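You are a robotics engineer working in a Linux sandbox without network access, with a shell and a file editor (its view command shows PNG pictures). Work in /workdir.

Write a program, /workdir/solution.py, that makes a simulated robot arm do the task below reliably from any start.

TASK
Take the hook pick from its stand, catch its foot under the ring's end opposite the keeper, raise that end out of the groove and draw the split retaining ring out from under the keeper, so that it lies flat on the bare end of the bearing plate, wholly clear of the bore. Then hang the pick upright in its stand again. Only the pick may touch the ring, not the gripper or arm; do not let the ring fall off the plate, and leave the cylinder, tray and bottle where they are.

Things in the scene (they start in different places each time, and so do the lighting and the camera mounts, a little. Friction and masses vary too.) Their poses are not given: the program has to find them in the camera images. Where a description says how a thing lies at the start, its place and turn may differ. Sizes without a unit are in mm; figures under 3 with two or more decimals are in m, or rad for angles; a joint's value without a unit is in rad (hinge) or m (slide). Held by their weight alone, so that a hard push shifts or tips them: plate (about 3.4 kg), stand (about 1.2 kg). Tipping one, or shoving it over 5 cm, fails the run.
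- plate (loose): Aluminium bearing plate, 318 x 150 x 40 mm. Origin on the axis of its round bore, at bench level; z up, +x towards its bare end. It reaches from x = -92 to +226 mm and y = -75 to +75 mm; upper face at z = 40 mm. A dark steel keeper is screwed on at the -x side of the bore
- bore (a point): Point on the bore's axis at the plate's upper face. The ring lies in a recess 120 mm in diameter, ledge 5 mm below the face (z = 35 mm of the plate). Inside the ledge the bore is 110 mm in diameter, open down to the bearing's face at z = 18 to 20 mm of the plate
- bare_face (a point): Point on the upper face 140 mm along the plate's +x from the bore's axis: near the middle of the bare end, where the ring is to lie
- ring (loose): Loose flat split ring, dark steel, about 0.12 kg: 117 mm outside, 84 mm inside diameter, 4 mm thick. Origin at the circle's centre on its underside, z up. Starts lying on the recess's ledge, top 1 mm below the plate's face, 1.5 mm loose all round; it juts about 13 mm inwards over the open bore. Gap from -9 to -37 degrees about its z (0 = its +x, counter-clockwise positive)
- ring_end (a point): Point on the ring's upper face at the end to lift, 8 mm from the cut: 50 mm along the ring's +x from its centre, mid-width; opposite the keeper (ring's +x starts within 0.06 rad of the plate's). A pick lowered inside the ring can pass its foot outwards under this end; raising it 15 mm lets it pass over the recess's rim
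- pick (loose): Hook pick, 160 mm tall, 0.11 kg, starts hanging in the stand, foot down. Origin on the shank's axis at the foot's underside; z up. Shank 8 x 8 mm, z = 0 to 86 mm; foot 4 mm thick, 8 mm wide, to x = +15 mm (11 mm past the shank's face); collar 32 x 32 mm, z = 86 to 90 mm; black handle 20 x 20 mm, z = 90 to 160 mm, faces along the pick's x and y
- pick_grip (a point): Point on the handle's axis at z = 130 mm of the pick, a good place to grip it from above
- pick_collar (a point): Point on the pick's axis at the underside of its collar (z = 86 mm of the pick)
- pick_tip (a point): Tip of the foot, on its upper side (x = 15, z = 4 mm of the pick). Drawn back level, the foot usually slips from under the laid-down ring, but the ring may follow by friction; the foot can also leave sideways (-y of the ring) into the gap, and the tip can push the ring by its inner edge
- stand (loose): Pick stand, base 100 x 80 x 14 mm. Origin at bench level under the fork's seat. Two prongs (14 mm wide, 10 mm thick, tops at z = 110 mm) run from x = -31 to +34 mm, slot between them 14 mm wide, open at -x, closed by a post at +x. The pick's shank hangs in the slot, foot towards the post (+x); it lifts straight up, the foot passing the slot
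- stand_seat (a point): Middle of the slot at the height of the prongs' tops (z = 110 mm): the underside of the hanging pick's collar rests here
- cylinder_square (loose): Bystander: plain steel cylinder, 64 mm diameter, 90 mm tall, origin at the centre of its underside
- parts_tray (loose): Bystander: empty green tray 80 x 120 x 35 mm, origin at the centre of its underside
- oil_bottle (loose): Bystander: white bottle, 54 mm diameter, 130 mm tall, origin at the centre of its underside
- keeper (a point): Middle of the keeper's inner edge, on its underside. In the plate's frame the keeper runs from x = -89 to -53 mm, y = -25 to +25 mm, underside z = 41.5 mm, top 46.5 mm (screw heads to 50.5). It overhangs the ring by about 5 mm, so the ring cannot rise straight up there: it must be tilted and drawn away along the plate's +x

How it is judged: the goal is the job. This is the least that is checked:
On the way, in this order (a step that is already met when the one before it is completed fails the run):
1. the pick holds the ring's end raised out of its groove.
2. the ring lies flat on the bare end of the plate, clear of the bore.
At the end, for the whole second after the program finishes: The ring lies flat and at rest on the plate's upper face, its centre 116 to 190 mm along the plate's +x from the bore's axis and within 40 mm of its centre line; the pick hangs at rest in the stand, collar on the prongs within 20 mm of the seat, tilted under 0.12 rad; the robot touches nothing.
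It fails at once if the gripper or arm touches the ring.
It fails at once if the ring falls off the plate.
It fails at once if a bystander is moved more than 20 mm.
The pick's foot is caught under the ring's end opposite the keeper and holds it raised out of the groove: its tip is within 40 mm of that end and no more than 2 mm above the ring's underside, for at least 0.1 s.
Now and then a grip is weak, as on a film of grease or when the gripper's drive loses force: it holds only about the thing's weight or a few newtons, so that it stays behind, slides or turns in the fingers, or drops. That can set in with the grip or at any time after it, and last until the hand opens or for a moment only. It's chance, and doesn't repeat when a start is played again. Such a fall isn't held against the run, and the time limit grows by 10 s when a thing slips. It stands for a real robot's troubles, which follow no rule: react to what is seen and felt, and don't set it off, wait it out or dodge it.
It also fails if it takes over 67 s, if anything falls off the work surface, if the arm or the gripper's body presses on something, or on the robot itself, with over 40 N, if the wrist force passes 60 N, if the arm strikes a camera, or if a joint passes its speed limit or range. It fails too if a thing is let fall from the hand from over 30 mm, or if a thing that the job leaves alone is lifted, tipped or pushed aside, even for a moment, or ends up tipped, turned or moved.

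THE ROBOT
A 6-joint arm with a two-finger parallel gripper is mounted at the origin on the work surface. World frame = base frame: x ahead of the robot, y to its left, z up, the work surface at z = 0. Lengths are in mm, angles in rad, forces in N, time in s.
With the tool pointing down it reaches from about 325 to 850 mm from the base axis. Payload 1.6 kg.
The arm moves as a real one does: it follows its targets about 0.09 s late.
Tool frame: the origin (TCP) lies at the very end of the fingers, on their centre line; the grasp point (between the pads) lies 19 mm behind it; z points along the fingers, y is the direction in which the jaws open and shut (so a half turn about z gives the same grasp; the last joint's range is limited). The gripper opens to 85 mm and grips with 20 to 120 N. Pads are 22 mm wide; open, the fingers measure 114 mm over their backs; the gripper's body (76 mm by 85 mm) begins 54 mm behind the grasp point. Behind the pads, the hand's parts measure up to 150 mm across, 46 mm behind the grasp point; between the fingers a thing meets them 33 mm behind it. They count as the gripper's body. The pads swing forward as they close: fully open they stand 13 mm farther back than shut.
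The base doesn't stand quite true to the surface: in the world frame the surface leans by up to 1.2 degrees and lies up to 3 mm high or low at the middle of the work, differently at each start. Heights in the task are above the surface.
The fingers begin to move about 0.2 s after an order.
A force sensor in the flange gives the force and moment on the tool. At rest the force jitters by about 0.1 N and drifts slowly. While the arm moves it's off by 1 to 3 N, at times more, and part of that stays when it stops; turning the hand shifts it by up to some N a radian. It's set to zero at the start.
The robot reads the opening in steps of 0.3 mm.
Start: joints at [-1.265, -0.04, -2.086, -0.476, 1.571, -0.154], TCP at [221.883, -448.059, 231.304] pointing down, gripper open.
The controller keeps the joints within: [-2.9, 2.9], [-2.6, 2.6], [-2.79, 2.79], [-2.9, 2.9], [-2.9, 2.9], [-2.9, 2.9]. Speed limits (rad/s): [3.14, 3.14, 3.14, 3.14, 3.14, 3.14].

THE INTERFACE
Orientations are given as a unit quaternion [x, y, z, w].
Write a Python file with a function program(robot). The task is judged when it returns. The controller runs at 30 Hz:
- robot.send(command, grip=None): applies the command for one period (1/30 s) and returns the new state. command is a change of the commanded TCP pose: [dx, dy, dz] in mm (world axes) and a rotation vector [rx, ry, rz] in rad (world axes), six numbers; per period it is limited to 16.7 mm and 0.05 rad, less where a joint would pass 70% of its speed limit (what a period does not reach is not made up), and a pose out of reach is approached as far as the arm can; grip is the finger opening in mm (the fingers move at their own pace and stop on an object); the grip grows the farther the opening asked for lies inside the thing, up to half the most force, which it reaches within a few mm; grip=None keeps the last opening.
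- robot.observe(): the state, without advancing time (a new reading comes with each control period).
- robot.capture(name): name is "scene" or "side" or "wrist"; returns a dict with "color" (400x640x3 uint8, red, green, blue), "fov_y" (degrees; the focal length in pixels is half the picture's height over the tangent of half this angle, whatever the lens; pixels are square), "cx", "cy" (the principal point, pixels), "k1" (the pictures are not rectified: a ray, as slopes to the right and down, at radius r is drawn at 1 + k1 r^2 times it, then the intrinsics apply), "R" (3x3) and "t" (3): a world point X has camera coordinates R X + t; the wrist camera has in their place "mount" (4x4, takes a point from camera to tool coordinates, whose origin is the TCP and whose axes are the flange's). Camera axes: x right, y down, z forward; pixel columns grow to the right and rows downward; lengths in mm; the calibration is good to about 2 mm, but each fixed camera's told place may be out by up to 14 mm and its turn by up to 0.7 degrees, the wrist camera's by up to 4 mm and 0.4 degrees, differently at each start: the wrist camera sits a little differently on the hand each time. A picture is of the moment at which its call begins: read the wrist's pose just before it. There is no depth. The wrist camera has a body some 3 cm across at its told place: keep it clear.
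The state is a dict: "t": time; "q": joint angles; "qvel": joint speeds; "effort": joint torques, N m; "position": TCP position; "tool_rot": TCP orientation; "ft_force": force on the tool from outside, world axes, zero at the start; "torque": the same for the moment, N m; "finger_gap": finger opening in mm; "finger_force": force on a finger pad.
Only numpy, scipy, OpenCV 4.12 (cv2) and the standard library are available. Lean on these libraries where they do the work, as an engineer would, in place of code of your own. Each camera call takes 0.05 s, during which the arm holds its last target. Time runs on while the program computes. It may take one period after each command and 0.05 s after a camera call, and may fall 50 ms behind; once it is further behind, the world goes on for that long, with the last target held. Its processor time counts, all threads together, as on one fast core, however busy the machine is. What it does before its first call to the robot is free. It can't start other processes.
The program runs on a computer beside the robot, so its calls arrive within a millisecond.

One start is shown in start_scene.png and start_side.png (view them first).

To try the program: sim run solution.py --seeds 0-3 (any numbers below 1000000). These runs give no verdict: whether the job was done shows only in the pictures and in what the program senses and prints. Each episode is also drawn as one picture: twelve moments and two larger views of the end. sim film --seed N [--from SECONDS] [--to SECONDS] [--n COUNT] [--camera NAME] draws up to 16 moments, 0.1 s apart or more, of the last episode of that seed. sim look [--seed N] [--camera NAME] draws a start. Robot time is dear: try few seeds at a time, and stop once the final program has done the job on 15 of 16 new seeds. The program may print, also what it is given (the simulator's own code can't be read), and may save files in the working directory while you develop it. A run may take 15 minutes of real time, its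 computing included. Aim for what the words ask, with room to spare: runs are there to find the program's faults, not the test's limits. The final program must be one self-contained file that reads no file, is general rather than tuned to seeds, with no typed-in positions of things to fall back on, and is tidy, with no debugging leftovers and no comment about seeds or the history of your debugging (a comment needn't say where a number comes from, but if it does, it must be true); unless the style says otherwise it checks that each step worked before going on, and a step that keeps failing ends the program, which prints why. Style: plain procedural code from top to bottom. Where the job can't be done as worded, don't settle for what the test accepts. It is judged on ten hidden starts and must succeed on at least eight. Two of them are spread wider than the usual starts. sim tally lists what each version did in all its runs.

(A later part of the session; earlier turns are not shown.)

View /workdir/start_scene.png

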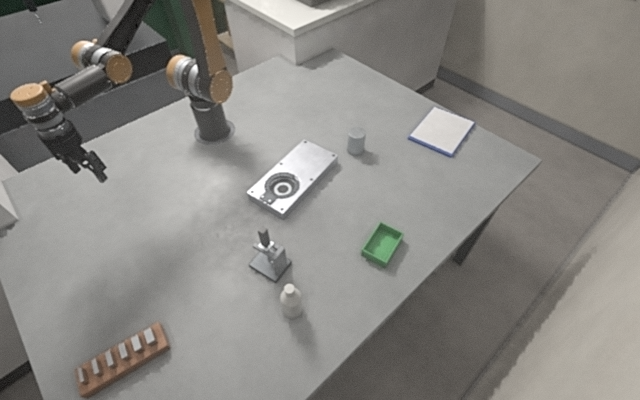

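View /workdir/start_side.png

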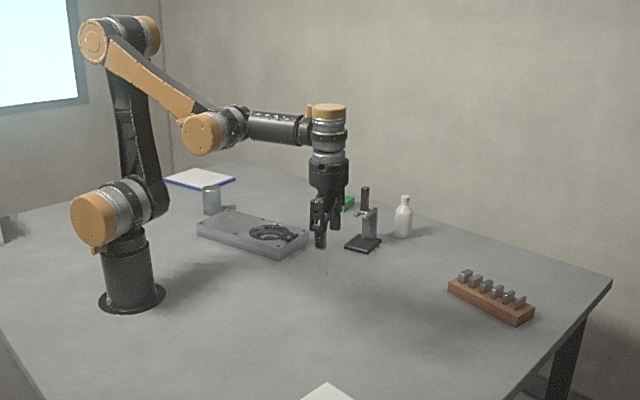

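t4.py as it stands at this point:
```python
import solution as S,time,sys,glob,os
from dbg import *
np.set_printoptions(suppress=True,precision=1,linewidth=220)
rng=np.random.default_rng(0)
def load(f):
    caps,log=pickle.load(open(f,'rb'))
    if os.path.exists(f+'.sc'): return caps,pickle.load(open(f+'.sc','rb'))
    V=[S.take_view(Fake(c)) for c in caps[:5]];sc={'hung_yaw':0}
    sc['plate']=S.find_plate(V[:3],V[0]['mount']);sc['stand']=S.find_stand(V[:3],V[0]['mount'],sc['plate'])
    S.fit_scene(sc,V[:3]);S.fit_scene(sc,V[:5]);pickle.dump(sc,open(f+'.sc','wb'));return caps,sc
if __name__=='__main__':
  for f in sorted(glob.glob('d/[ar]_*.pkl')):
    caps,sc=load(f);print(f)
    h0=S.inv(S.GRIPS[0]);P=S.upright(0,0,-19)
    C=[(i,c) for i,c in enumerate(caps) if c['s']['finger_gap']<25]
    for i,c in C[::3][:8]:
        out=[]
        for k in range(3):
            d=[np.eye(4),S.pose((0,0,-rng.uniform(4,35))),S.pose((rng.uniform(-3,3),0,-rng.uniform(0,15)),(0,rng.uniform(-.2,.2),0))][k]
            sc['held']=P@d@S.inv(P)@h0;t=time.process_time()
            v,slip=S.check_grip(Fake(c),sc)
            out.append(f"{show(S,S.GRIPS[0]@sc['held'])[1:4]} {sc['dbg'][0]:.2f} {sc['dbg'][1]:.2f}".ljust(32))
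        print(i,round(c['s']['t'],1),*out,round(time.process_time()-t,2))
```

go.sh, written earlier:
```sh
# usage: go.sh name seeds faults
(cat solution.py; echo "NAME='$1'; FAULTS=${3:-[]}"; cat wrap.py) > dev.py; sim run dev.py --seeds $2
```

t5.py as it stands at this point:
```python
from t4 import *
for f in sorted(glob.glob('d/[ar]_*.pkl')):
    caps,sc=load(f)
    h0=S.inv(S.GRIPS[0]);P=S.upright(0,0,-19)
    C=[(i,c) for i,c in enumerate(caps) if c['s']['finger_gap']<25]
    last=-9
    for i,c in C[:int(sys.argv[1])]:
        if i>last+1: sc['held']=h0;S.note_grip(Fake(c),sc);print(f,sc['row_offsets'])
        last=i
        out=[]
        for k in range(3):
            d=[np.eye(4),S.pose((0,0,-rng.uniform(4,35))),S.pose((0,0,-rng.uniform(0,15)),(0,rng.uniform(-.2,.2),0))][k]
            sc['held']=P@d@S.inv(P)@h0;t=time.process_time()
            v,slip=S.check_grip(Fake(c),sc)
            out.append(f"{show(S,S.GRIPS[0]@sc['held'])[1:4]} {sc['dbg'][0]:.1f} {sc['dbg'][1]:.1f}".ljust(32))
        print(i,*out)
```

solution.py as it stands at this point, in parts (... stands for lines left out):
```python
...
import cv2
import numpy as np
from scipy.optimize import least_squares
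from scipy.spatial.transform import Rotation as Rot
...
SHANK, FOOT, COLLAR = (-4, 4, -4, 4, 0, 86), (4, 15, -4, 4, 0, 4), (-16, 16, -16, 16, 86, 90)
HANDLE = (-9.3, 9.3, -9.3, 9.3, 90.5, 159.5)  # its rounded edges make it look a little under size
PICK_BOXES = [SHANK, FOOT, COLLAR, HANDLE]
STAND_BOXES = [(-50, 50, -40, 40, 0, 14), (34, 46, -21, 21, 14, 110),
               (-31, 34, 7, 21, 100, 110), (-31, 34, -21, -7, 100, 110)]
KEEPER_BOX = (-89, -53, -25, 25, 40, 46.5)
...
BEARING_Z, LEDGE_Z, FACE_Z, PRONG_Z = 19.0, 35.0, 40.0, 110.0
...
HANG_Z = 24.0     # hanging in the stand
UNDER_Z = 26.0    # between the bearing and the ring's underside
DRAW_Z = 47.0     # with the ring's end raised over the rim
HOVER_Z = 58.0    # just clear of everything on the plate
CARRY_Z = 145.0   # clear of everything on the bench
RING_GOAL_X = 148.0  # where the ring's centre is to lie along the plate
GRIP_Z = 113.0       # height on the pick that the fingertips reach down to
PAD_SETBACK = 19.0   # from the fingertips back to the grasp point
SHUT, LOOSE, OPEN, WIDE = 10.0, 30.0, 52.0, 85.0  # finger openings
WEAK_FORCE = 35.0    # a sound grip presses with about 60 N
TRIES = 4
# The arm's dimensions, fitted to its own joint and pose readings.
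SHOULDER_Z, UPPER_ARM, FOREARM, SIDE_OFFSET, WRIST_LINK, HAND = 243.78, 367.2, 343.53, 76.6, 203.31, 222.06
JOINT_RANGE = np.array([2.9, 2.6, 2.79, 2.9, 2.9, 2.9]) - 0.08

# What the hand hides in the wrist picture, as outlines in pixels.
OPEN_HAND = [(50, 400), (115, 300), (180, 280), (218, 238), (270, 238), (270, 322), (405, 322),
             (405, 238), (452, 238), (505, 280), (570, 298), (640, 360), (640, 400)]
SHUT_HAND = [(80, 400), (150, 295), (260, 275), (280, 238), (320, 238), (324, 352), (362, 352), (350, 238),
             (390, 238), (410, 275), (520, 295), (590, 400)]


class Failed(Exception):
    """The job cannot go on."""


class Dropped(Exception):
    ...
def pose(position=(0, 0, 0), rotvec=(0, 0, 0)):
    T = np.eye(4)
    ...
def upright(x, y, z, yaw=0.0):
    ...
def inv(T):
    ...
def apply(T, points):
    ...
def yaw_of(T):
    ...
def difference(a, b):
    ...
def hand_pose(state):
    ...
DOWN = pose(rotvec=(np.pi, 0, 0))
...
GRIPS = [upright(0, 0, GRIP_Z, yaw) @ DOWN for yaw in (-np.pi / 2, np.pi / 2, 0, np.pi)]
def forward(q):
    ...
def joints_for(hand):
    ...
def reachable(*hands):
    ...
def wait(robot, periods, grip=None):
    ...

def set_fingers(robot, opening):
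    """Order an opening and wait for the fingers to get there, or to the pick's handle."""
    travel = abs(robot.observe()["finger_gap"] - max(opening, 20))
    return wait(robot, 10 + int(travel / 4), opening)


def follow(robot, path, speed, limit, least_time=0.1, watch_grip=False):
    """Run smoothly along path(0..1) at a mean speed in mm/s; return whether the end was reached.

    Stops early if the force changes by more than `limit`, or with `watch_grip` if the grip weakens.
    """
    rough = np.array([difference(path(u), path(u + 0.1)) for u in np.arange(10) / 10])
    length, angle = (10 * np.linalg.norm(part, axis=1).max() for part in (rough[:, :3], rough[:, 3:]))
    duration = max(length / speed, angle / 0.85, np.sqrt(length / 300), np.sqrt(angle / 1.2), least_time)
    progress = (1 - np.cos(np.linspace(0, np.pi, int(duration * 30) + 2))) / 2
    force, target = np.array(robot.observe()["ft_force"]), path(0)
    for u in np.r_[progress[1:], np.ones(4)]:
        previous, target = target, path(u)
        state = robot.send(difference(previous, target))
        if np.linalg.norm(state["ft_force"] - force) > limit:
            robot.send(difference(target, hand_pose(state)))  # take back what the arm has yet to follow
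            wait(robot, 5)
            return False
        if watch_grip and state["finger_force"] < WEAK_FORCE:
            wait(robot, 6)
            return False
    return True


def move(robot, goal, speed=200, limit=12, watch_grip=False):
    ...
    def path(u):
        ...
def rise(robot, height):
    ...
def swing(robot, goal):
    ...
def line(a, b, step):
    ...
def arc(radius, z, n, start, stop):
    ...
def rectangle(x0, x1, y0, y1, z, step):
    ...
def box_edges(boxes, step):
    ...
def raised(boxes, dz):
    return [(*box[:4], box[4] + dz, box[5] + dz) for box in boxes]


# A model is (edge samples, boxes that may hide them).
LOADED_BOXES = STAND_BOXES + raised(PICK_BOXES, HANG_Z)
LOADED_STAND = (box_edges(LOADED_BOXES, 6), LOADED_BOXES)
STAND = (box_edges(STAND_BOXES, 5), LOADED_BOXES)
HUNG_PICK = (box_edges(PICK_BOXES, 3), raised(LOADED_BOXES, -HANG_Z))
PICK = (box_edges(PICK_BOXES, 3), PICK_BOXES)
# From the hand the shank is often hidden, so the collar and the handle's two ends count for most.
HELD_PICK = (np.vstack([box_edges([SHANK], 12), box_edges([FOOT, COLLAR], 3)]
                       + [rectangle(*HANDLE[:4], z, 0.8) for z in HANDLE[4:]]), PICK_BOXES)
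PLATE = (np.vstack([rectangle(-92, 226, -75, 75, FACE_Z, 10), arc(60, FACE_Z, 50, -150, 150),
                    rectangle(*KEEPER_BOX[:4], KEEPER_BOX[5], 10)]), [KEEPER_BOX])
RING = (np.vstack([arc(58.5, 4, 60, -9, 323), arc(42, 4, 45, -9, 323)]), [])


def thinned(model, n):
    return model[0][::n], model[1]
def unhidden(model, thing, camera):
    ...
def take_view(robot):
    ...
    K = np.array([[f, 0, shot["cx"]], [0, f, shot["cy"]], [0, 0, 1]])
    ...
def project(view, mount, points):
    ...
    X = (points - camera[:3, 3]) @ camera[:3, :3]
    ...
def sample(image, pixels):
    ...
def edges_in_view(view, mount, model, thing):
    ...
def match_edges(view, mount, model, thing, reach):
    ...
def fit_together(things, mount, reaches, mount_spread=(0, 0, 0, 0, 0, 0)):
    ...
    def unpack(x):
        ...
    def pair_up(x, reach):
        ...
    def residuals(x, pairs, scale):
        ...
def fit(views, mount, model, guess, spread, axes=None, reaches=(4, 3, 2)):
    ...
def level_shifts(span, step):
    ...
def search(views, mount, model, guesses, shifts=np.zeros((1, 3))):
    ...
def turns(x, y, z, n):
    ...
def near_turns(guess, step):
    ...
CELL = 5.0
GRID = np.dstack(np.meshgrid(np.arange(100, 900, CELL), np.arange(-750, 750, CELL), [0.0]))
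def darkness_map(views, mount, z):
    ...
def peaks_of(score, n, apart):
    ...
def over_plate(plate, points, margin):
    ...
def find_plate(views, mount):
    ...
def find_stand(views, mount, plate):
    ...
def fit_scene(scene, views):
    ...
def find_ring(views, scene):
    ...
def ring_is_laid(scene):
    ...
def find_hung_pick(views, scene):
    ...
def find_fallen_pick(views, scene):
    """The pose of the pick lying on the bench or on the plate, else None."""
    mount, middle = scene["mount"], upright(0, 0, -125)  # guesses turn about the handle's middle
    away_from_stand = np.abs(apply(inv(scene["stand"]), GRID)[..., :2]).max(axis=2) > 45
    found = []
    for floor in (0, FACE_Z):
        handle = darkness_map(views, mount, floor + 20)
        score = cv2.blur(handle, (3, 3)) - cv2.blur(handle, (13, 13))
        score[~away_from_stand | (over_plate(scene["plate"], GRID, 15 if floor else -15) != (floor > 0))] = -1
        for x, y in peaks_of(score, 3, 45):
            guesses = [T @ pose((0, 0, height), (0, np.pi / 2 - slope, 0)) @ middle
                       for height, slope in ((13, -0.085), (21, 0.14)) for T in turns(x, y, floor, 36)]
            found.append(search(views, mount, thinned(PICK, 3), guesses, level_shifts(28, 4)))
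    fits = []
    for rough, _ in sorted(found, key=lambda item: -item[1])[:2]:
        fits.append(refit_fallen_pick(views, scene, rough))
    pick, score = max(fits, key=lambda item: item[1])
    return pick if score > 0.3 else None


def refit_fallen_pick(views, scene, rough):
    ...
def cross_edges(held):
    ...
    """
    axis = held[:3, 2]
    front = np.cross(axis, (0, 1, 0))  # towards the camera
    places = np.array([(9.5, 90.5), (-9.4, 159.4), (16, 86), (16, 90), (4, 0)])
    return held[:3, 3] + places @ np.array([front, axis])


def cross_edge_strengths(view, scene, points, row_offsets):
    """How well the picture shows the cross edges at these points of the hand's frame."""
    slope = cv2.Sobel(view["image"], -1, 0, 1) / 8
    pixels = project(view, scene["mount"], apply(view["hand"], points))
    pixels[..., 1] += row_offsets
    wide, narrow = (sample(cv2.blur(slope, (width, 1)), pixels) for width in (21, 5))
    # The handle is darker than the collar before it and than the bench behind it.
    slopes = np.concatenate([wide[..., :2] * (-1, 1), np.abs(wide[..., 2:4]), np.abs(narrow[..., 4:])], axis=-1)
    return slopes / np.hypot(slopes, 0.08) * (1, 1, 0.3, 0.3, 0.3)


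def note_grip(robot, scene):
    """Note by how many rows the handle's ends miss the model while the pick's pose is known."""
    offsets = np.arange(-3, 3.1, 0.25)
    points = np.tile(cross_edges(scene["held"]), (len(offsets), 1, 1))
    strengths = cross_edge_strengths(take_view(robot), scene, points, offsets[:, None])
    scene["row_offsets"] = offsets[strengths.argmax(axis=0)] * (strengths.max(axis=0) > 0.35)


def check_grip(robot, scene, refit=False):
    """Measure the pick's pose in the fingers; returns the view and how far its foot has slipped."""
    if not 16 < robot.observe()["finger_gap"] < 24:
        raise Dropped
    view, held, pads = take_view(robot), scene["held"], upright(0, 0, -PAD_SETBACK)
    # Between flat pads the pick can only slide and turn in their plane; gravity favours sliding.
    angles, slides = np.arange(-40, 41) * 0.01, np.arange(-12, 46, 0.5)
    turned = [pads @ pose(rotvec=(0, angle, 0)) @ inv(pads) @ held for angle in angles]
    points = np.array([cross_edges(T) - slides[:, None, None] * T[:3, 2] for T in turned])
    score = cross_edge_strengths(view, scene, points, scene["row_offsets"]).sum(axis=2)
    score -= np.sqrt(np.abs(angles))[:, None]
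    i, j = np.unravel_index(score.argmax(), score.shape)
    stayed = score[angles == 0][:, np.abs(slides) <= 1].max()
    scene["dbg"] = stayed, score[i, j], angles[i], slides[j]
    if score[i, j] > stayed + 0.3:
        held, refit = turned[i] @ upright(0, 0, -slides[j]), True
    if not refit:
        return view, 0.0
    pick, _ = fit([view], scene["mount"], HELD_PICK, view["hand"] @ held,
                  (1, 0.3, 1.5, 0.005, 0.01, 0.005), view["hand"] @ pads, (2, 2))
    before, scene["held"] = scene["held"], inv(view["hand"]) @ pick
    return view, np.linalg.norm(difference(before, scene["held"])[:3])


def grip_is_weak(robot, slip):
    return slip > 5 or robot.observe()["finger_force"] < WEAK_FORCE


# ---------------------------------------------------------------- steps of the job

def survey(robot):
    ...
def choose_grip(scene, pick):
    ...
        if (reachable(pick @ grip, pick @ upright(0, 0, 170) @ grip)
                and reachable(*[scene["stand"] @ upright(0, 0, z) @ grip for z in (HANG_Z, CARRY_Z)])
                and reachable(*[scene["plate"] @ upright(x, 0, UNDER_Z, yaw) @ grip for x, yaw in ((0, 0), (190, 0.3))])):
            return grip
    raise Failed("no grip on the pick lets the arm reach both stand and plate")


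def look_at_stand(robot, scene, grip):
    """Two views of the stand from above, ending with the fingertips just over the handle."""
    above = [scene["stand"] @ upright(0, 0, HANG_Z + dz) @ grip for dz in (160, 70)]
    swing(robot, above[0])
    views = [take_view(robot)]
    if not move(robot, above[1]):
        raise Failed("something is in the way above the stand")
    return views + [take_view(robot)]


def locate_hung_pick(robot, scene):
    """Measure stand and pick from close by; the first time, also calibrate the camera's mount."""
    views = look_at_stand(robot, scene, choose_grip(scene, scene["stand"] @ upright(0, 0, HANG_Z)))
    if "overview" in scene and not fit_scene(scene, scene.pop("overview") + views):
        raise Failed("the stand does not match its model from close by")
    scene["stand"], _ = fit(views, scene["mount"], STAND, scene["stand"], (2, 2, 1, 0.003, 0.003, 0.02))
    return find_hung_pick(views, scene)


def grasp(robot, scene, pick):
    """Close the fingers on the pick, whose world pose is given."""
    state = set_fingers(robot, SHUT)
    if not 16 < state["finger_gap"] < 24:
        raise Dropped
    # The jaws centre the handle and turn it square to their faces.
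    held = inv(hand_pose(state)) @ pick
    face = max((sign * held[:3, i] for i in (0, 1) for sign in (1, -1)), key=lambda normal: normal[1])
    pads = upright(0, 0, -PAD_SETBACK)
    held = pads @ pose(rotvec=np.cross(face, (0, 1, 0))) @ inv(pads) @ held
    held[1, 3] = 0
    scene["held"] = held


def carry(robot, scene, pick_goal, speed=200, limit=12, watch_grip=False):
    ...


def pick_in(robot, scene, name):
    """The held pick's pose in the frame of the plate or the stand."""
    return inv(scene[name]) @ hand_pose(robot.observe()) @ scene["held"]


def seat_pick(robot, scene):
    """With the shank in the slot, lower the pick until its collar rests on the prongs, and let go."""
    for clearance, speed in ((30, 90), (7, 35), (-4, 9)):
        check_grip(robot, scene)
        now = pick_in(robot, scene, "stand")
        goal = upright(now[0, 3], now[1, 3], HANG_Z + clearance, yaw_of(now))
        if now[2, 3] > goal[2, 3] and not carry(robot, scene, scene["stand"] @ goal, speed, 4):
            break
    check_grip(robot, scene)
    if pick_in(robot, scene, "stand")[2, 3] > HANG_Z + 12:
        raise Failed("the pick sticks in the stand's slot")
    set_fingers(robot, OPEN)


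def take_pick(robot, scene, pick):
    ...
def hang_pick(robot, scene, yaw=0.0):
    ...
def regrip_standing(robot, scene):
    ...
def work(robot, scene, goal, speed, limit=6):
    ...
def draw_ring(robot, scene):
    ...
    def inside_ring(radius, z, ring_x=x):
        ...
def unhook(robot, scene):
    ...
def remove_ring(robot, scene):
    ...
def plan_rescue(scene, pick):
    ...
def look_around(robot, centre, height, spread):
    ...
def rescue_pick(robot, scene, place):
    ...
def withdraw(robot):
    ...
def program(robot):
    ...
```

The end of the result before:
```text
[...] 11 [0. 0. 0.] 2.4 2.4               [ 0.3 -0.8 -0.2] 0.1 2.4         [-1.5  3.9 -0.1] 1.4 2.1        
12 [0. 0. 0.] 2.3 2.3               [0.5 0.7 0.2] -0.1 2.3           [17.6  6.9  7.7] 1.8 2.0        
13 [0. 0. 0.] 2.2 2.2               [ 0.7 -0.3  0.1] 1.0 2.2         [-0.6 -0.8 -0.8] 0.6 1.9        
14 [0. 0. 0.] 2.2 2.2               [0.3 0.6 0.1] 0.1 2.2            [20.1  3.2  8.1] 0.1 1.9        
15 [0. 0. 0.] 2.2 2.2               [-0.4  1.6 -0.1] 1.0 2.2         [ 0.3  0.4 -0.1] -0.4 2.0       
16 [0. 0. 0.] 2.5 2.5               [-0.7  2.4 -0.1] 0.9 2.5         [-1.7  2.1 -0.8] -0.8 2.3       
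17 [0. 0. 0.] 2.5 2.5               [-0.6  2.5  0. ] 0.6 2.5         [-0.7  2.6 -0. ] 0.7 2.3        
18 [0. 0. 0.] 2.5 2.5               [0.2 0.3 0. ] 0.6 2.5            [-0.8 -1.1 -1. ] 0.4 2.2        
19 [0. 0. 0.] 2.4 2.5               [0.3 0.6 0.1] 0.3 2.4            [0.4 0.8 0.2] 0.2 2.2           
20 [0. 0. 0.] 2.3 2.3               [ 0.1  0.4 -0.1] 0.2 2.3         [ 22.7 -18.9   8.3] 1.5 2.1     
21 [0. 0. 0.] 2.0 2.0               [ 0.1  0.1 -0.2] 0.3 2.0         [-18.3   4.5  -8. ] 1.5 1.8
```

```bash
cd /workdir; python3 - <<'E'
s=open('solution.py').read()
a=s.index('def check_grip');b=s.index('def grip_is_weak')
s=s[:a]+'''def check_grip(robot, scene):
    """Follow the pick's pose in the fingers; returns the view and how far the foot has slipped."""
    if not 16 < robot.observe()["finger_gap"] < 24:
        raise Dropped
    view, held, pads = take_view(robot), scene["held"], upright(0, 0, -PAD_SETBACK)
    # Between flat pads the pick can only slide and turn in their plane; gravity favours sliding.
    angles, slides = np.arange(-40, 41) * 0.01, np.arange(-20, 46, 0.5)
    turned = [pads @ pose(rotvec=(0, angle, 0)) @ inv(pads) @ held for angle in angles]
    points = np.array([cross_edges(T) - slides[:, None, None] * T[:3, 2] for T in turned])
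    score = cross_edge_strengths(view, scene, points, scene["row_offsets"]).sum(axis=2)
    score -= (0.3 * (angles != 0) + 1.5 * np.abs(angles))[:, None]
    stayed = score[angles == 0][:, np.abs(slides) <= 0.5].max()
    # A large slip is believed only if the old pose has lost its edges and the new one shows them well.
    if stayed > 1.3 or score.max() < max(1.3, stayed + 0.6):
        score[~np.outer(angles == 0, np.abs(slides) <= 6)] = -np.inf
    i, j = np.unravel_index(score.argmax(), score.shape)
    scene["dbg"] = stayed, score[i, j], angles[i], slides[j]
    if score[i, j] < stayed + 0.45:
        return view, 0.0
    scene["held"] = turned[i] @ upright(0, 0, -slides[j])
    return view, np.linalg.norm(scene["held"][:3, 3] - held[:3, 3])


'''+s[b:]
a=s.index('# From the hand the shank');b=s.index('PLATE = (np.vstack(')
s=s[:a]+s[b:]
s=s.replace("offsets = np.arange(-3, 3.1, 0.25)","offsets = np.arange(-5, 5.1, 0.25)")
s=s.replace('''    scene["row_offsets"] = offsets[strengths.argmax(axis=0)] * (strengths.max(axis=0) > 0.35)''','''    strengths -= 0.04 * np.abs(offsets[:, None])
    scene["row_offsets"] = offsets[strengths.argmax(axis=0)] * (strengths.max(axis=0) > 0.35)''')
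s=s.replace('''SHUT_HAND = [(80, 400), (150, 295), (260, 275), (280, 238), (320, 238), (324, 352), (362, 352), (350, 238),
             (390, 238), (410, 275), (520, 295), (590, 400)]''','''SHUT_HAND = [(80, 400), (150, 295), (260, 275), (280, 238), (390, 238), (410, 275), (520, 295), (590, 400)]''')
open('solution.py','w').write(s)
E
cat > t5.py <<'E'
from t4 import *
err=[[],[]]
for f in sorted(glob.glob('d/[ar]_*.pkl')):
    caps,sc=load(f)
    h0=S.inv(S.GRIPS[0]);P=S.upright(0,0,-19)
    C=[(i,c) for i,c in enumerate(caps) if c['s']['finger_gap']<25]
    last=-9
    for i,c in C:
        if i>last+1: sc['held']=h0;S.note_grip(Fake(c),sc);print('\n',f,sc['row_offsets'],end=': ')
        last=i
        v,slip=S.check_grip(Fake(c),sc);h=sc['held']
        print(f"{sc['dbg'][0]:.1f}",(i,np.array(sc['dbg'][1:])) if slip else '',end='')
        for k in range(2):
            d=[S.pose((0,0,-rng.uniform(2,35))),S.pose((0,0,-rng.uniform(0,15)),(0,rng.uniform(-.2,.2),0))][k]
            sc['held']=P@d@S.inv(P)@h;S.check_grip(Fake(c),sc);err[k].append(np.linalg.norm((sc['held']-h)[:3,3]))
        sc['held']=h
print();print([np.percentile(e,[50,75,90,95,99]) for e in err])
E
OMP_NUM_THREADS=1 python3 t5.py
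```

```text

 d/a_390311.pkl [-0.2 -0.8  0.   0.   0. ]: 2.1 2.2 2.5 2.4 2.6 2.6 2.6 2.6 2.4 2.4 2.3 2.4 2.4 2.4 2.5 2.2 2.5 2.3 2.3 2.4 
 d/a_393473.pkl [ 0.  -0.5  0.   0.  -0. ]: 2.4 2.4 2.4 2.4 2.4 
 d/a_393473.pkl [ 0.  0. -0.  0.  0.]: 2.0 2.3 2.3 2.4 2.4 2.4 2.5 2.3 2.2 2.2 2.2 2.2 2.2 0.3 (25, array([1.8, 0.1, 8.5]))2.6 2.7 2.3 2.1 2.3 2.2 2.1 2.2 
 d/a_402082.pkl [-0.5 -3.  -0.   0.  -0. ]: 2.5 2.5 2.5 2.5 2.5 
 d/a_402082.pkl [-0.5 -3.  -0.   0.  -0. ]: 2.5 2.5 2.5 2.5 2.5 
 d/a_402082.pkl [-0.5 -2.  -0.   0.  -0. ]: 2.4 2.4 2.4 2.5 2.5 
 d/a_402082.pkl [ 0. -2. -0.  0. -0.]: 2.6 2.6 2.6 2.6 2.6 
 d/a_402082.pkl [-0.5 -3.  -0.   0.  -0. ]: 2.5 2.5 2.4 2.4 2.4 
 d/a_402082.pkl [-1.2 -4.   0.   0.  -0. ]: 2.2 2.2 2.2 2.2 2.2 
 d/a_402082.pkl [-0.2 -3.  -0.   0.  -0. ]: 2.4 2.4 2.5 2.4 2.4 
 d/a_418284.pkl [-0.5 -4.2  0.   0.  -0. ]: 2.3 2.2 2.1 2.3 2.5 
 d/a_418284.pkl [-0.2  0.   0.   0.  -0. ]: 2.1 2.2 1.7 1.6 1.5 1.5 1.6 1.5 1.5 1.6 1.7 2.0 2.3 2.3 2.1 2.2 2.4 2.4 2.4 2.5 
 d/r_388458.pkl [ 1.2  2.2  0.  -0.   0. ]: 1.9 -0.2 (7, array([1.9, 0. , 3.5]))2.5 2.3 2.2 2.1 2.1 2.4 2.4 2.4 2.3 2.4 2.5 2.0 2.0 
 d/r_396834.pkl [ 0.5  4.   0.   0.  -0. ]: 2.3 2.4 2.4 2.3 2.6 2.4 2.3 2.2 2.1 2.2 2.5 2.5 2.5 2.5 2.3 2.0 
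[array([ 0.3,  0.6,  2.4,  5.6, 11.2]), array([ 3.4, 23.5, 33.7, 35.3, 38.7])]
```

```bash
cd /workdir; python3 - <<'E'
s=open('solution.py').read()
s=s.replace('''    scene["dbg"] = stayed, score[i, j], angles[i], slides[j]
''','')
a=s.index('def look_at_stand');b=s.index('def grasp(')
s=s[:a]+'''def locate_hung_pick(robot, scene):
    """Look at the stand from close above; returns the pick's pose if it hangs there, else None."""
    hung = scene["stand"] @ upright(0, 0, HANG_Z, scene["hung_yaw"])
    close, views = hung @ upright(0, 0, 70) @ choose_grip(scene, hung), []
    away = difference(hand_pose(robot.observe()), close)
    if np.linalg.norm(away[:2]) > 25 or np.linalg.norm(away[3:]) > 0.3:
        swing(robot, upright(0, 0, 80) @ close)
        views.append(take_view(robot))
    if not move(robot, close):
        raise Failed("something is in the way above the stand")
    views.append(take_view(robot))
    # The first close views, turned against the overview, also serve to calibrate the camera's mount.
    if "overview" in scene and not fit_scene(scene, scene.pop("overview") + views):
        raise Failed("the stand does not match its model from close by")
    scene["stand"], _ = fit(views, scene["mount"], STAND, scene["stand"], (2, 2, 1, 0.003, 0.003, 0.02))
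    return find_hung_pick(views, scene)


'''+s[b:]
a=s.index('def seat_pick');b=len(s)
s=s[:a]+'''def lower_onto(robot, scene, rest):
    """Lower the pick, ever more slowly, until it bears on what carries it in the pose `rest`."""
    for clearance, speed, limit in ((25, 130, 8), (6, 55, 6), (-4, 16, 4)):
        if (inv(rest) @ hand_pose(robot.observe()) @ scene["held"])[2, 3] > clearance + 1:
            carry(robot, scene, rest @ upright(0, 0, clearance), speed, limit)
            check_grip(robot, scene)


def seat_pick(robot, scene):
    """With the shank in the slot, lower the pick until its collar rests on the prongs, and let go."""
    sideways = pick_in(robot, scene, "stand")[1, 3]
    lower_onto(robot, scene, scene["stand"] @ upright(0, sideways, HANG_Z, scene["hung_yaw"]))
    if pick_in(robot, scene, "stand")[2, 3] > HANG_Z + 15:
        raise Failed("the pick sticks in the stand's slot")
    set_fingers(robot, OPEN)


def take_pick(robot, scene, pick):
    """Grip the hanging pick and lift it out of the slot; returns False, with it hung again, if it slips."""
    grip = scene["grip"] = choose_grip(scene, pick)
    if np.linalg.norm(difference(hand_pose(robot.observe()), pick @ grip)[3:]) > 0.5:
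        swing(robot, pick @ upright(0, 0, 90) @ grip)
    robot.send(np.zeros(6), OPEN)
    if not (move(robot, pick @ upright(0, 0, 8) @ grip, 110, 8) and move(robot, pick @ grip, 30, 8)):
        raise Failed("the fingers met something on their way to the handle")
    grasp(robot, scene, pick)
    note_grip(robot, scene)
    for lift in (20, 70):
        lifted = carry(robot, scene, pick @ upright(0, 0, lift), 120, 8, watch_grip=True)
        if grip_is_weak(robot, check_grip(robot, scene)[1]) or not lifted:
            print("The grip on the pick is poor: putting it back to grip it again.")
            seat_pick(robot, scene)
            return False
    if not carry(robot, scene, pick @ upright(0, 0, CARRY_Z - HANG_Z), 150, 8):
        raise Failed("the pick catches in the stand")
    return True


def hang_pick(robot, scene, yaw=0.0):
    """Carry the pick over the stand, feel its foot into the slot, and seat it."""
    def over_slot(sideways, z):
        return scene["stand"] @ upright(0, sideways, z, yaw)

    swing(robot, over_slot(0, CARRY_Z) @ inv(scene["held"]))
    scene["hung_yaw"] = yaw
    for sideways in (0, 3.5, -3.5, 7, -7, 11, -11):
        check_grip(robot, scene)
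        carry(robot, scene, over_slot(sideways, PRONG_Z + 7), 80, 6)
        if carry(robot, scene, over_slot(sideways, PRONG_Z - 8), 22, 4):
            seat_pick(robot, scene)
            return
        carry(robot, scene, over_slot(sideways, PRONG_Z + 9), 80, 30)
    raise Failed("the pick's foot does not find the stand's slot")


def regrip_standing(robot, scene):
    """Stand the pick on its foot where it is over the plate, ease the fingers, and grip it afresh."""
    print("The grip on the pick is poor: standing it down to grip it again.")
    now = pick_in(robot, scene, "plate")
    x, y, z = now[:3, 3]
    tip = np.hypot(*apply(now, (15, 0, 0))[:2])
    floor = FACE_Z if tip > 60 else LEDGE_Z if tip > 55 else BEARING_Z
    standing = scene["plate"] @ upright(x, y, floor, yaw_of(now))
    if now[2, 2] < np.cos(0.03):
        carry(robot, scene, standing @ upright(0, 0, max(z - floor, 2)), 60, 8)
    lower_onto(robot, scene, standing)
    set_fingers(robot, LOOSE)
    move(robot, standing @ scene["grip"], 100, 6)
    grasp(robot, scene, standing)
    check_grip(robot, scene)


def work(robot, scene, goal, speed):
    """Bring the pick to a pose in the plate's frame, renewing a poor grip; returns False if blocked."""
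    for _ in range(TRIES):
        arrived = carry(robot, scene, scene["plate"] @ goal, speed, 9, watch_grip=True)
        scene["view"], slip = check_grip(robot, scene)
        if grip_is_weak(robot, slip):
            regrip_standing(robot, scene)
        elif arrived and not slip:
            return True
        now = pick_in(robot, scene, "plate")
        if now[2, 3] < goal[2, 3] - 1:  # regain the height before going on
            carry(robot, scene, scene["plate"] @ upright(0, 0, goal[2, 3] - now[2, 3]) @ now, 40, 9)
    return False


def draw_ring(robot, scene):
    """From above the ring: hook it, or push it if it is already out, and draw it onto the bare end."""
    x, y = scene["ring"]
    in_groove = x < 7
    heading = 0.12 if in_groove else 0.25  # a little to the side away from the ring's gap

    def inside_ring(radius, z, ring_x=x):
        return upright(ring_x, y, z, heading) @ upright(radius, 0, 0)

    if not work(robot, scene, inside_ring(16, HOVER_Z), 170):
        return
    scene["plate"], share = fit([scene["view"]], scene["mount"], PLATE, scene["plate"], (3, 3, 1.5, 0.004, 0.004, 0.02))
    if share < 0.6:
        raise Failed("the plate is not where it was")
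    if in_groove:
        radius, z = 38, DRAW_Z
        steps = [(inside_ring(16, UNDER_Z), 50), (inside_ring(36, UNDER_Z), 35), (inside_ring(37, z), 40)]
    else:
        radius, z = 32, FACE_Z + 1.5
        steps = [(inside_ring(16, z), 20)]
    steps += [(inside_ring(radius, z, ring_x), speed)
              for ring_x, speed in ((35, 35), (90, 60), (RING_GOAL_X, 70)) if ring_x > x]
    for goal, speed in steps:
        if not work(robot, scene, goal, speed):
            print("The pick is blocked: backing out.")
            return
        if goal[0, 3] > 65:
            scene["ring"] = find_ring([scene["view"]], scene)
            if scene["ring"][0] < goal[0, 3] - 60:
                print("The ring has not come along: backing out.")
                return


def unhook(robot, scene):
    """Slope the foot so that the ring slides off it, draw it back and lift it clear."""
    now = pick_in(robot, scene, "plate")
    x, y, z = now[:3, 3]
    yaw = yaw_of(now)
    level = upright(x, y, np.clip(z, UNDER_Z, FACE_Z + 3.5), yaw)
    sloped = level @ pose((13, 0, 0), (0, 0.25, 0)) @ upright(-15, 0, 0)  # about the foot's tip
    back = upright(-27 * np.cos(yaw), -27 * np.sin(yaw), 0)
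    clear = back @ upright(x, y, HOVER_Z + 5, yaw)
    for goal in (sloped, back @ sloped, clear):
        if not work(robot, scene, goal, 70):
            raise Failed("the pick cannot be drawn back from the ring")


def remove_ring(robot, scene):
    """Carry the pick to the plate and work the ring onto the bare end; ends with the pick raised."""
    swing(robot, scene["plate"] @ upright(*(scene["ring"] + (16, 2)), CARRY_Z, 0.12) @ inv(scene["held"]))
    scene["view"], _ = check_grip(robot, scene)
    scene["ring"] = find_ring([scene["view"]], scene)
    for _ in range(TRIES):
        if not ring_is_laid(scene):
            draw_ring(robot, scene)
            unhook(robot, scene)
            scene["ring"] = find_ring([scene["view"]], scene)
    if not ring_is_laid(scene):
        raise Failed("the ring does not come to lie on the bare end")
    now = pick_in(robot, scene, "plate")
    if not carry(robot, scene, scene["plate"] @ upright(0, 0, CARRY_Z - now[2, 3]) @ now):
        raise Failed("the pick is caught as it leaves the plate")


def hanging_yaw(scene, held):
    """A turn of the pick in the stand, foot along the slot, that the arm reaches with this grip; else None."""
    for yaw in (0.0, np.pi):
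        if reachable(*[scene["stand"] @ upright(0, 0, z, yaw) @ inv(held) for z in (HANG_Z, CARRY_Z)]):
            return yaw
    return None


def plan_rescue(scene, pick):
    """A hand pose on the lying pick's handle from which the arm can also hang it."""
    on_plate = over_plate(scene["plate"], apply(pick, (0, 0, 130)), 20)
    floor = FACE_Z + 4 if on_plate else 0  # on the plate, stay above the ring
    face_up = max((pick @ T for T in turns(0, 0, 0, 4)), key=lambda T: T[2, 0])  # its +x is the upper face
    for lean in (0.75, 0.6, 0.45, 0.3):  # the fingers point partly towards the foot
        for flip in (np.pi, 0):
            hand = face_up @ pose((0, 0, 130), (0, -np.pi / 2 - lean, 0)) @ upright(0, 0, PAD_SETBACK, flip)
            pad_corners = apply(inv(scene["plate"]) @ hand, [(-11, 0, 0), (11, 0, 0)])
            hand = pose(face_up[:3, 0] * max(floor + 4 - pad_corners[:, 2].min(), 0)) @ hand
            if ((hand @ scene["mount"])[2, 3] > floor + 80 and reachable(hand, upright(0, 0, 260) @ hand)
                    and hanging_yaw(scene, inv(hand) @ pick) is not None):
                return hand
    raise Failed("the fallen pick lies where the arm cannot both grip it and hang it")


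def look_around(robot, centre, height, spread):
    """Views of a place on the bench from both sides."""
    radius, yaw = np.clip(np.hypot(*centre[:2]), 400, 680), np.arctan2(centre[1], centre[0])
    goals = [upright(0, 0, height, yaw) @ upright(radius, side, 0) @ DOWN for side in (-spread, spread)]
    views = []
    for goal in sorted(goals, key=lambda T: np.linalg.norm(T[:3, 3] - robot.observe()["position"])):
        swing(robot, goal)
        views.append(take_view(robot))
    return views


def rescue_pick(robot, scene, place):
    """Find the pick that fell near `place`, take it up and hang it in the stand."""
    views = look_around(robot, place, 330, 70)
    pick = find_fallen_pick(views, scene)
    if pick is None:
        views = look_around(robot, (scene["plate"][:3, 3] + scene["stand"][:3, 3]) / 2, 420, 170)
        pick = find_fallen_pick(views, scene)
    if pick is None:
        raise Failed("the fallen pick is not to be seen")
    if over_plate(scene["plate"], apply(pick, (0, 0, 80)), 80):
        scene["ring"] = find_ring(views, scene)

    # Measure it again from the hand's approach, which also has it closer and from another side.
    swing(robot, upright(0, 0, 260) @ plan_rescue(scene, pick))
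    views.append(take_view(robot))
    if not move(robot, upright(0, 0, 110) @ plan_rescue(scene, pick), 220):
        raise Failed("something is in the way above the fallen pick")
    pick, _ = refit_fallen_pick(views + [take_view(robot)], scene, pick)
    hand = plan_rescue(scene, pick)
    if np.linalg.norm(difference(hand_pose(robot.observe()), hand)[3:]) > 0.5:
        swing(robot, upright(0, 0, 160) @ hand)
    robot.send(np.zeros(6), OPEN)
    if not (move(robot, upright(0, 0, 15) @ hand, 130, 8) and move(robot, hand, 25, 5)):
        raise Failed("something is in the way of the fallen pick")
    grasp(robot, scene, pick)
    rise(robot, hand[2, 3] + 260)

    # Against the distant bench the pick shows clearly: measure how it sits in the fingers.
    if not holds_pick(robot):
        raise Dropped
    view = take_view(robot)
    pick, _ = refit_fallen_pick([view], scene, view["hand"] @ scene["held"], view["hand"] @ upright(0, 0, -PAD_SETBACK))
    scene["held"] = inv(view["hand"]) @ pick
    note_grip(robot, scene)
    yaw = hanging_yaw(scene, scene["held"])
    if yaw is None:
        raise Failed("the arm cannot hang the pick as it now sits in the fingers")
    hang_pick(robot, scene, yaw)


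def withdraw(robot):
    """Open the hand wide and lift it clear of the hanging pick's handle."""
    robot.send(np.zeros(6), WIDE)
    rise(robot, 215)


def program(robot):
    try:
        scene = survey(robot)
        fell_at = scene["stand"][:3, 3]
        for _ in range(2 * TRIES):
            try:
                by_stand = np.linalg.norm((fell_at - scene["stand"][:3, 3])[:2]) < 40
                pick = locate_hung_pick(robot, scene) if by_stand else None
                if pick is None:
                    rescue_pick(robot, scene, fell_at)
                elif ring_is_laid(scene):
                    print("Done: the ring lies on the bare end and the pick hangs in its stand.")
                    return
                elif take_pick(robot, scene, pick):
                    remove_ring(robot, scene)
                    hang_pick(robot, scene)
                fell_at = scene["stand"][:3, 3]
            except Dropped:
                print("The pick has slipped out of the fingers.")
                fell_at = np.array(robot.observe()["position"])
            withdraw(robot)
        raise Failed("the pick keeps slipping")
    except Failed as reason:
        print(f"Stopped: {reason}.")
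'''
s=s.replace('''    if not 16 < robot.observe()["finger_gap"] < 24:
        raise Dropped
    view, held''','''    if not holds_pick(robot):
        raise Dropped
    view, held''')
s=s.replace('''    if not 16 < state["finger_gap"] < 24:''','''    if not holds_pick(robot):''')
s=s.replace('''def follow(''','''def holds_pick(robot):
    return 16 < robot.observe()["finger_gap"] < 24


def follow(''')
# notice a drop in mid-flight
s=s.replace('''    force, target = np.array(robot.observe()["ft_force"]), path(0)
''','''    force, target = np.array(robot.observe()["ft_force"]), path(0)
''')
s=s.replace('''    pick, _ = refit_fallen_pick([view], scene, view["hand"] @ scene["held"], view["hand"] @ upright(0, 0, -PAD_SETBACK))
''','''    pick, _ = search([view], scene["mount"], PICK, [view["hand"] @ scene["held"] @ T for T in turns(0, 0, 0, 4)],
                     level_shifts(3, 1.5))
    pick, _ = fit([view], scene["mount"], PICK, pick, (2, 0.5, 2, 0.005, 0.04, 0.005),
                  view["hand"] @ upright(0, 0, -PAD_SETBACK))
''')
s=s.replace("return pick if score > 0.3 else None","return pick if score > 0.17 else None")
open('solution.py','w').write(s)
E
bash go.sh b 2,5,6; bash go.sh c 7 "[('remove_ring',0.7,0.7,26)]"
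```

```text
seed 2: ran (31.13 s, 0.78 s of it while the program computed)
  peaks (forces smoothed over 0.04 s; joint_speed as a share of its limit): {'wrist_N': 5.94, 'joint_speed': 0.57}
  printed:
    4.5   fit_scene (True, array([560.5, -26.6,  -1.9,   0.1,  -0.9,  75. ]), array([449.6, 318.6,   2.7,   1. ,   0.6, -18.1]))
    4.6   find_ring [0.3 0.4]
    7.8   fit_scene (True, array([561.6, -25.8,  -1.7,  -0.2,  -1. ,  75. ]), array([450.3, 320. ,   2.8,   1.3,   0.9, -18.2]))
    7.9   find_hung_pick [ 1.2  0.1 23.9 -0.3 -0.2 -1.4]
    7.9 > take_pick
    11.3 > remove_ring
    13.6   find_ring [ 0.5 -0.3]
    18.0   find_ring [37.3  0.8]
    19.1   find_ring [91.1  1.5]
    20.1   find_ring [149.7   1.7]
    20.1 > unhook
    22.0   find_ring [155.5   1.9]
    22.7 > hang_pick
    28.1   follow ('stopped', array([452. , 317.9, 139.1]))
    29.8   find_hung_pick [ 1.1  0.4 23.9 -0.4 -0.2  0.2]
    Done: the ring lies on the bare end and the pick hangs in its stand.
    tag 393473
seed 5: ran (42.09 s, 0.76 s of it while the program computed)
  peaks (forces smoothed over 0.04 s; joint_speed as a share of its limit): {'wrist_N': 10.99, 'joint_speed': 0.6}
  printed:
    4.5   fit_scene (True, array([441.3, -59.4,  -3.8,   0.8,  -1.2,  82.1]), array([388. , 282.6,   3.1,   1.3,   0. , -13.6]))
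    4.5   find_ring [ 0.2 -0.1]
    7.7   fit_scene (True, array([438.1, -59.4,  -4.1,   1. ,  -1.6,  82. ]), array([384. , 283.1,   4.1,   1.5,   1. , -13.6]))
    7.7   find_hung_pick [-1.5 -0.6 24.  -0.3 -0.5  0.3]
    7.8 > take_pick
    9.7   low force
    9.9   follow ('stopped', array([378.4, 278.9, 151.7]))
    10.0   check_grip (np.float64(5.0), array([-0. , -0. , -5.1, -0. ,  0. ,  0. ]))
    The grip on the pick is poor: putting it back to grip it again.
    11.1   follow ('stopped', array([383.3, 278.7, 144.2]))
    12.7   find_hung_pick [-0.6 -0.3 23.9 -0.3  0.1  0.1]
    12.7 > take_pick
    16.2 > remove_ring
    18.5   check_grip (np.float64(8.0), array([-0. , -8.7, -0.4, -3.5,  0. , -0. ]))
    18.5   find_ring [ 0.2 -0.8]
    22.9   find_ring [35.2  3.6]
    24.0   find_ring [88.4  6.6]
    25.0   find_ring [145.8   7.2]
    25.0 > unhook
    25.7   check_grip (np.float64(4.0), array([ 0. , -8.5,  3.6, -3.5,  0. , -0. ]))
    27.2   check_grip (np.float64(4.0), array([-0. , -8.7, -0.4, -3.5,  0. , -0. ]))
    27.8   find_ring [151.2   6.9]
    28.5 > hang_pick
    30.8   check_grip (np.float64(4.0), array([ 0. , -8.5,  3.6, -3.5,  0. , -0. ]))
    31.9   follow ('stopped', array([383.3, 278.5, 224.7]))
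    33.1   follow ('stopped', array([385.7, 282.4, 224.9]))
    34.4   follow ('stopped', array([383.1, 274.7, 224.4]))
    35.7   follow ('stopped', array([386.7, 285.9, 225. ]))
    39.0   follow ('stopped', array([381.2, 274.6, 139.9]))
    40.7   find_hung_pick [-1.2 -3.6 24.  -0.3  0.1  0.6]
    Done: the ring lies on the bare end and the pick hangs in its stand.
    tag 402082
seed 6: ran (30.19 s, 0.71 s of it while the program computed)
  peaks (forces smoothed over 0.04 s; joint_speed as a share of its limit): {'wrist_N': 6.06, 'joint_speed': 0.28}
  printed:
    4.5   fit_scene (True, array([ 495.5, -124.6,    3.1,    1. ,   -0.6,   85.4]), array([ 348.5, -362.6,    4.3,    0.4,   -0.6,   20.8]))
    4.6   find_ring [0.9 0.2]
    8.2   fit_scene (True, array([ 495. , -124.8,    5. ,    0.3,   -0.3,   85.4]), array([ 346.9, -361.1,    5.6,    0.9,   -0.8,   18.4]))
    8.2   find_hung_pick [-4.9 -1.1 24.2  0.   1.4  2.1]
    8.2 > take_pick
    11.6 > remove_ring
    13.4   find_ring [1.  0.2]
    17.6   find_ring [38.1  0.2]
    18.7   find_ring [89.8  0.8]
    19.8   find_ring [149.3   0.7]
    19.8 > unhook
    21.7   find_ring [154.2   0.2]
    22.3 > hang_pick
    27.2   follow ('stopped', array([ 347.3, -363.5,  143.4]))
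    28.8   find_hung_pick [-0.7 -1.  23.9 -0.3  0.8 -1.9]
    Done: the ring lies on the bare end and the pick hangs in its stand.
    tag 412164
seed 2 drawn, picture: /workdir/pics/film_16_2.png
seed 5 drawn, picture: /workdir/pics/film_16_5.png
seed 6 drawn, picture: /workdir/pics/film_16_6.png
3 run
seed 7: ran (17.47 s, 1.78 s of it while the program computed)
  peaks (forces smoothed over 0.04 s; joint_speed as a share of its limit): {'wrist_N': 2.51, 'joint_speed': 0.59}
  printed:
    4.4   fit_scene (True, array([ 483.2, -165.3,   -2.8,   -0.2,   -1.2,   79.9]), array([560. , 239.8,   4.7,   0.9,   0.8, -11.9]))
    4.5   find_ring [ 0.7 -0.1]
    7.7   fit_scene (True, array([ 483. , -167.6,   -2.1,   -0.3,   -1. ,   79.9]), array([559.6, 237.7,   4.2,   0.9,   0.8, -11.8]))
    7.8   find_hung_pick [ 2.3  0.5 23.9  0.  -0.7  1.3]
    7.8 > take_pick
    11.2 > remove_ring
    12.8   low force
    The pick has slipped out of the fingers.
    13.4 > rescue_pick
    16.0   refit_fallen_pick (array([532.6,  28.6,  44.2]), array([-2.1, -9.7,  1.1]), array([1.2, 0.9, 9.9]), np.float64(0.30509299083704156))
    16.1   refit_fallen_pick (array([734.7, 130.7,   6.6]), array([-4.6, -8.9,  0.6]), array([  0. ,  -0.7, -10. ]), np.float64(0.2319760957352841))
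    Stopped: the ring is not to be seen on the plate.
    tag 412762
seed 7 drawn, picture: /workdir/pics/film_17_7.png
1 run
```

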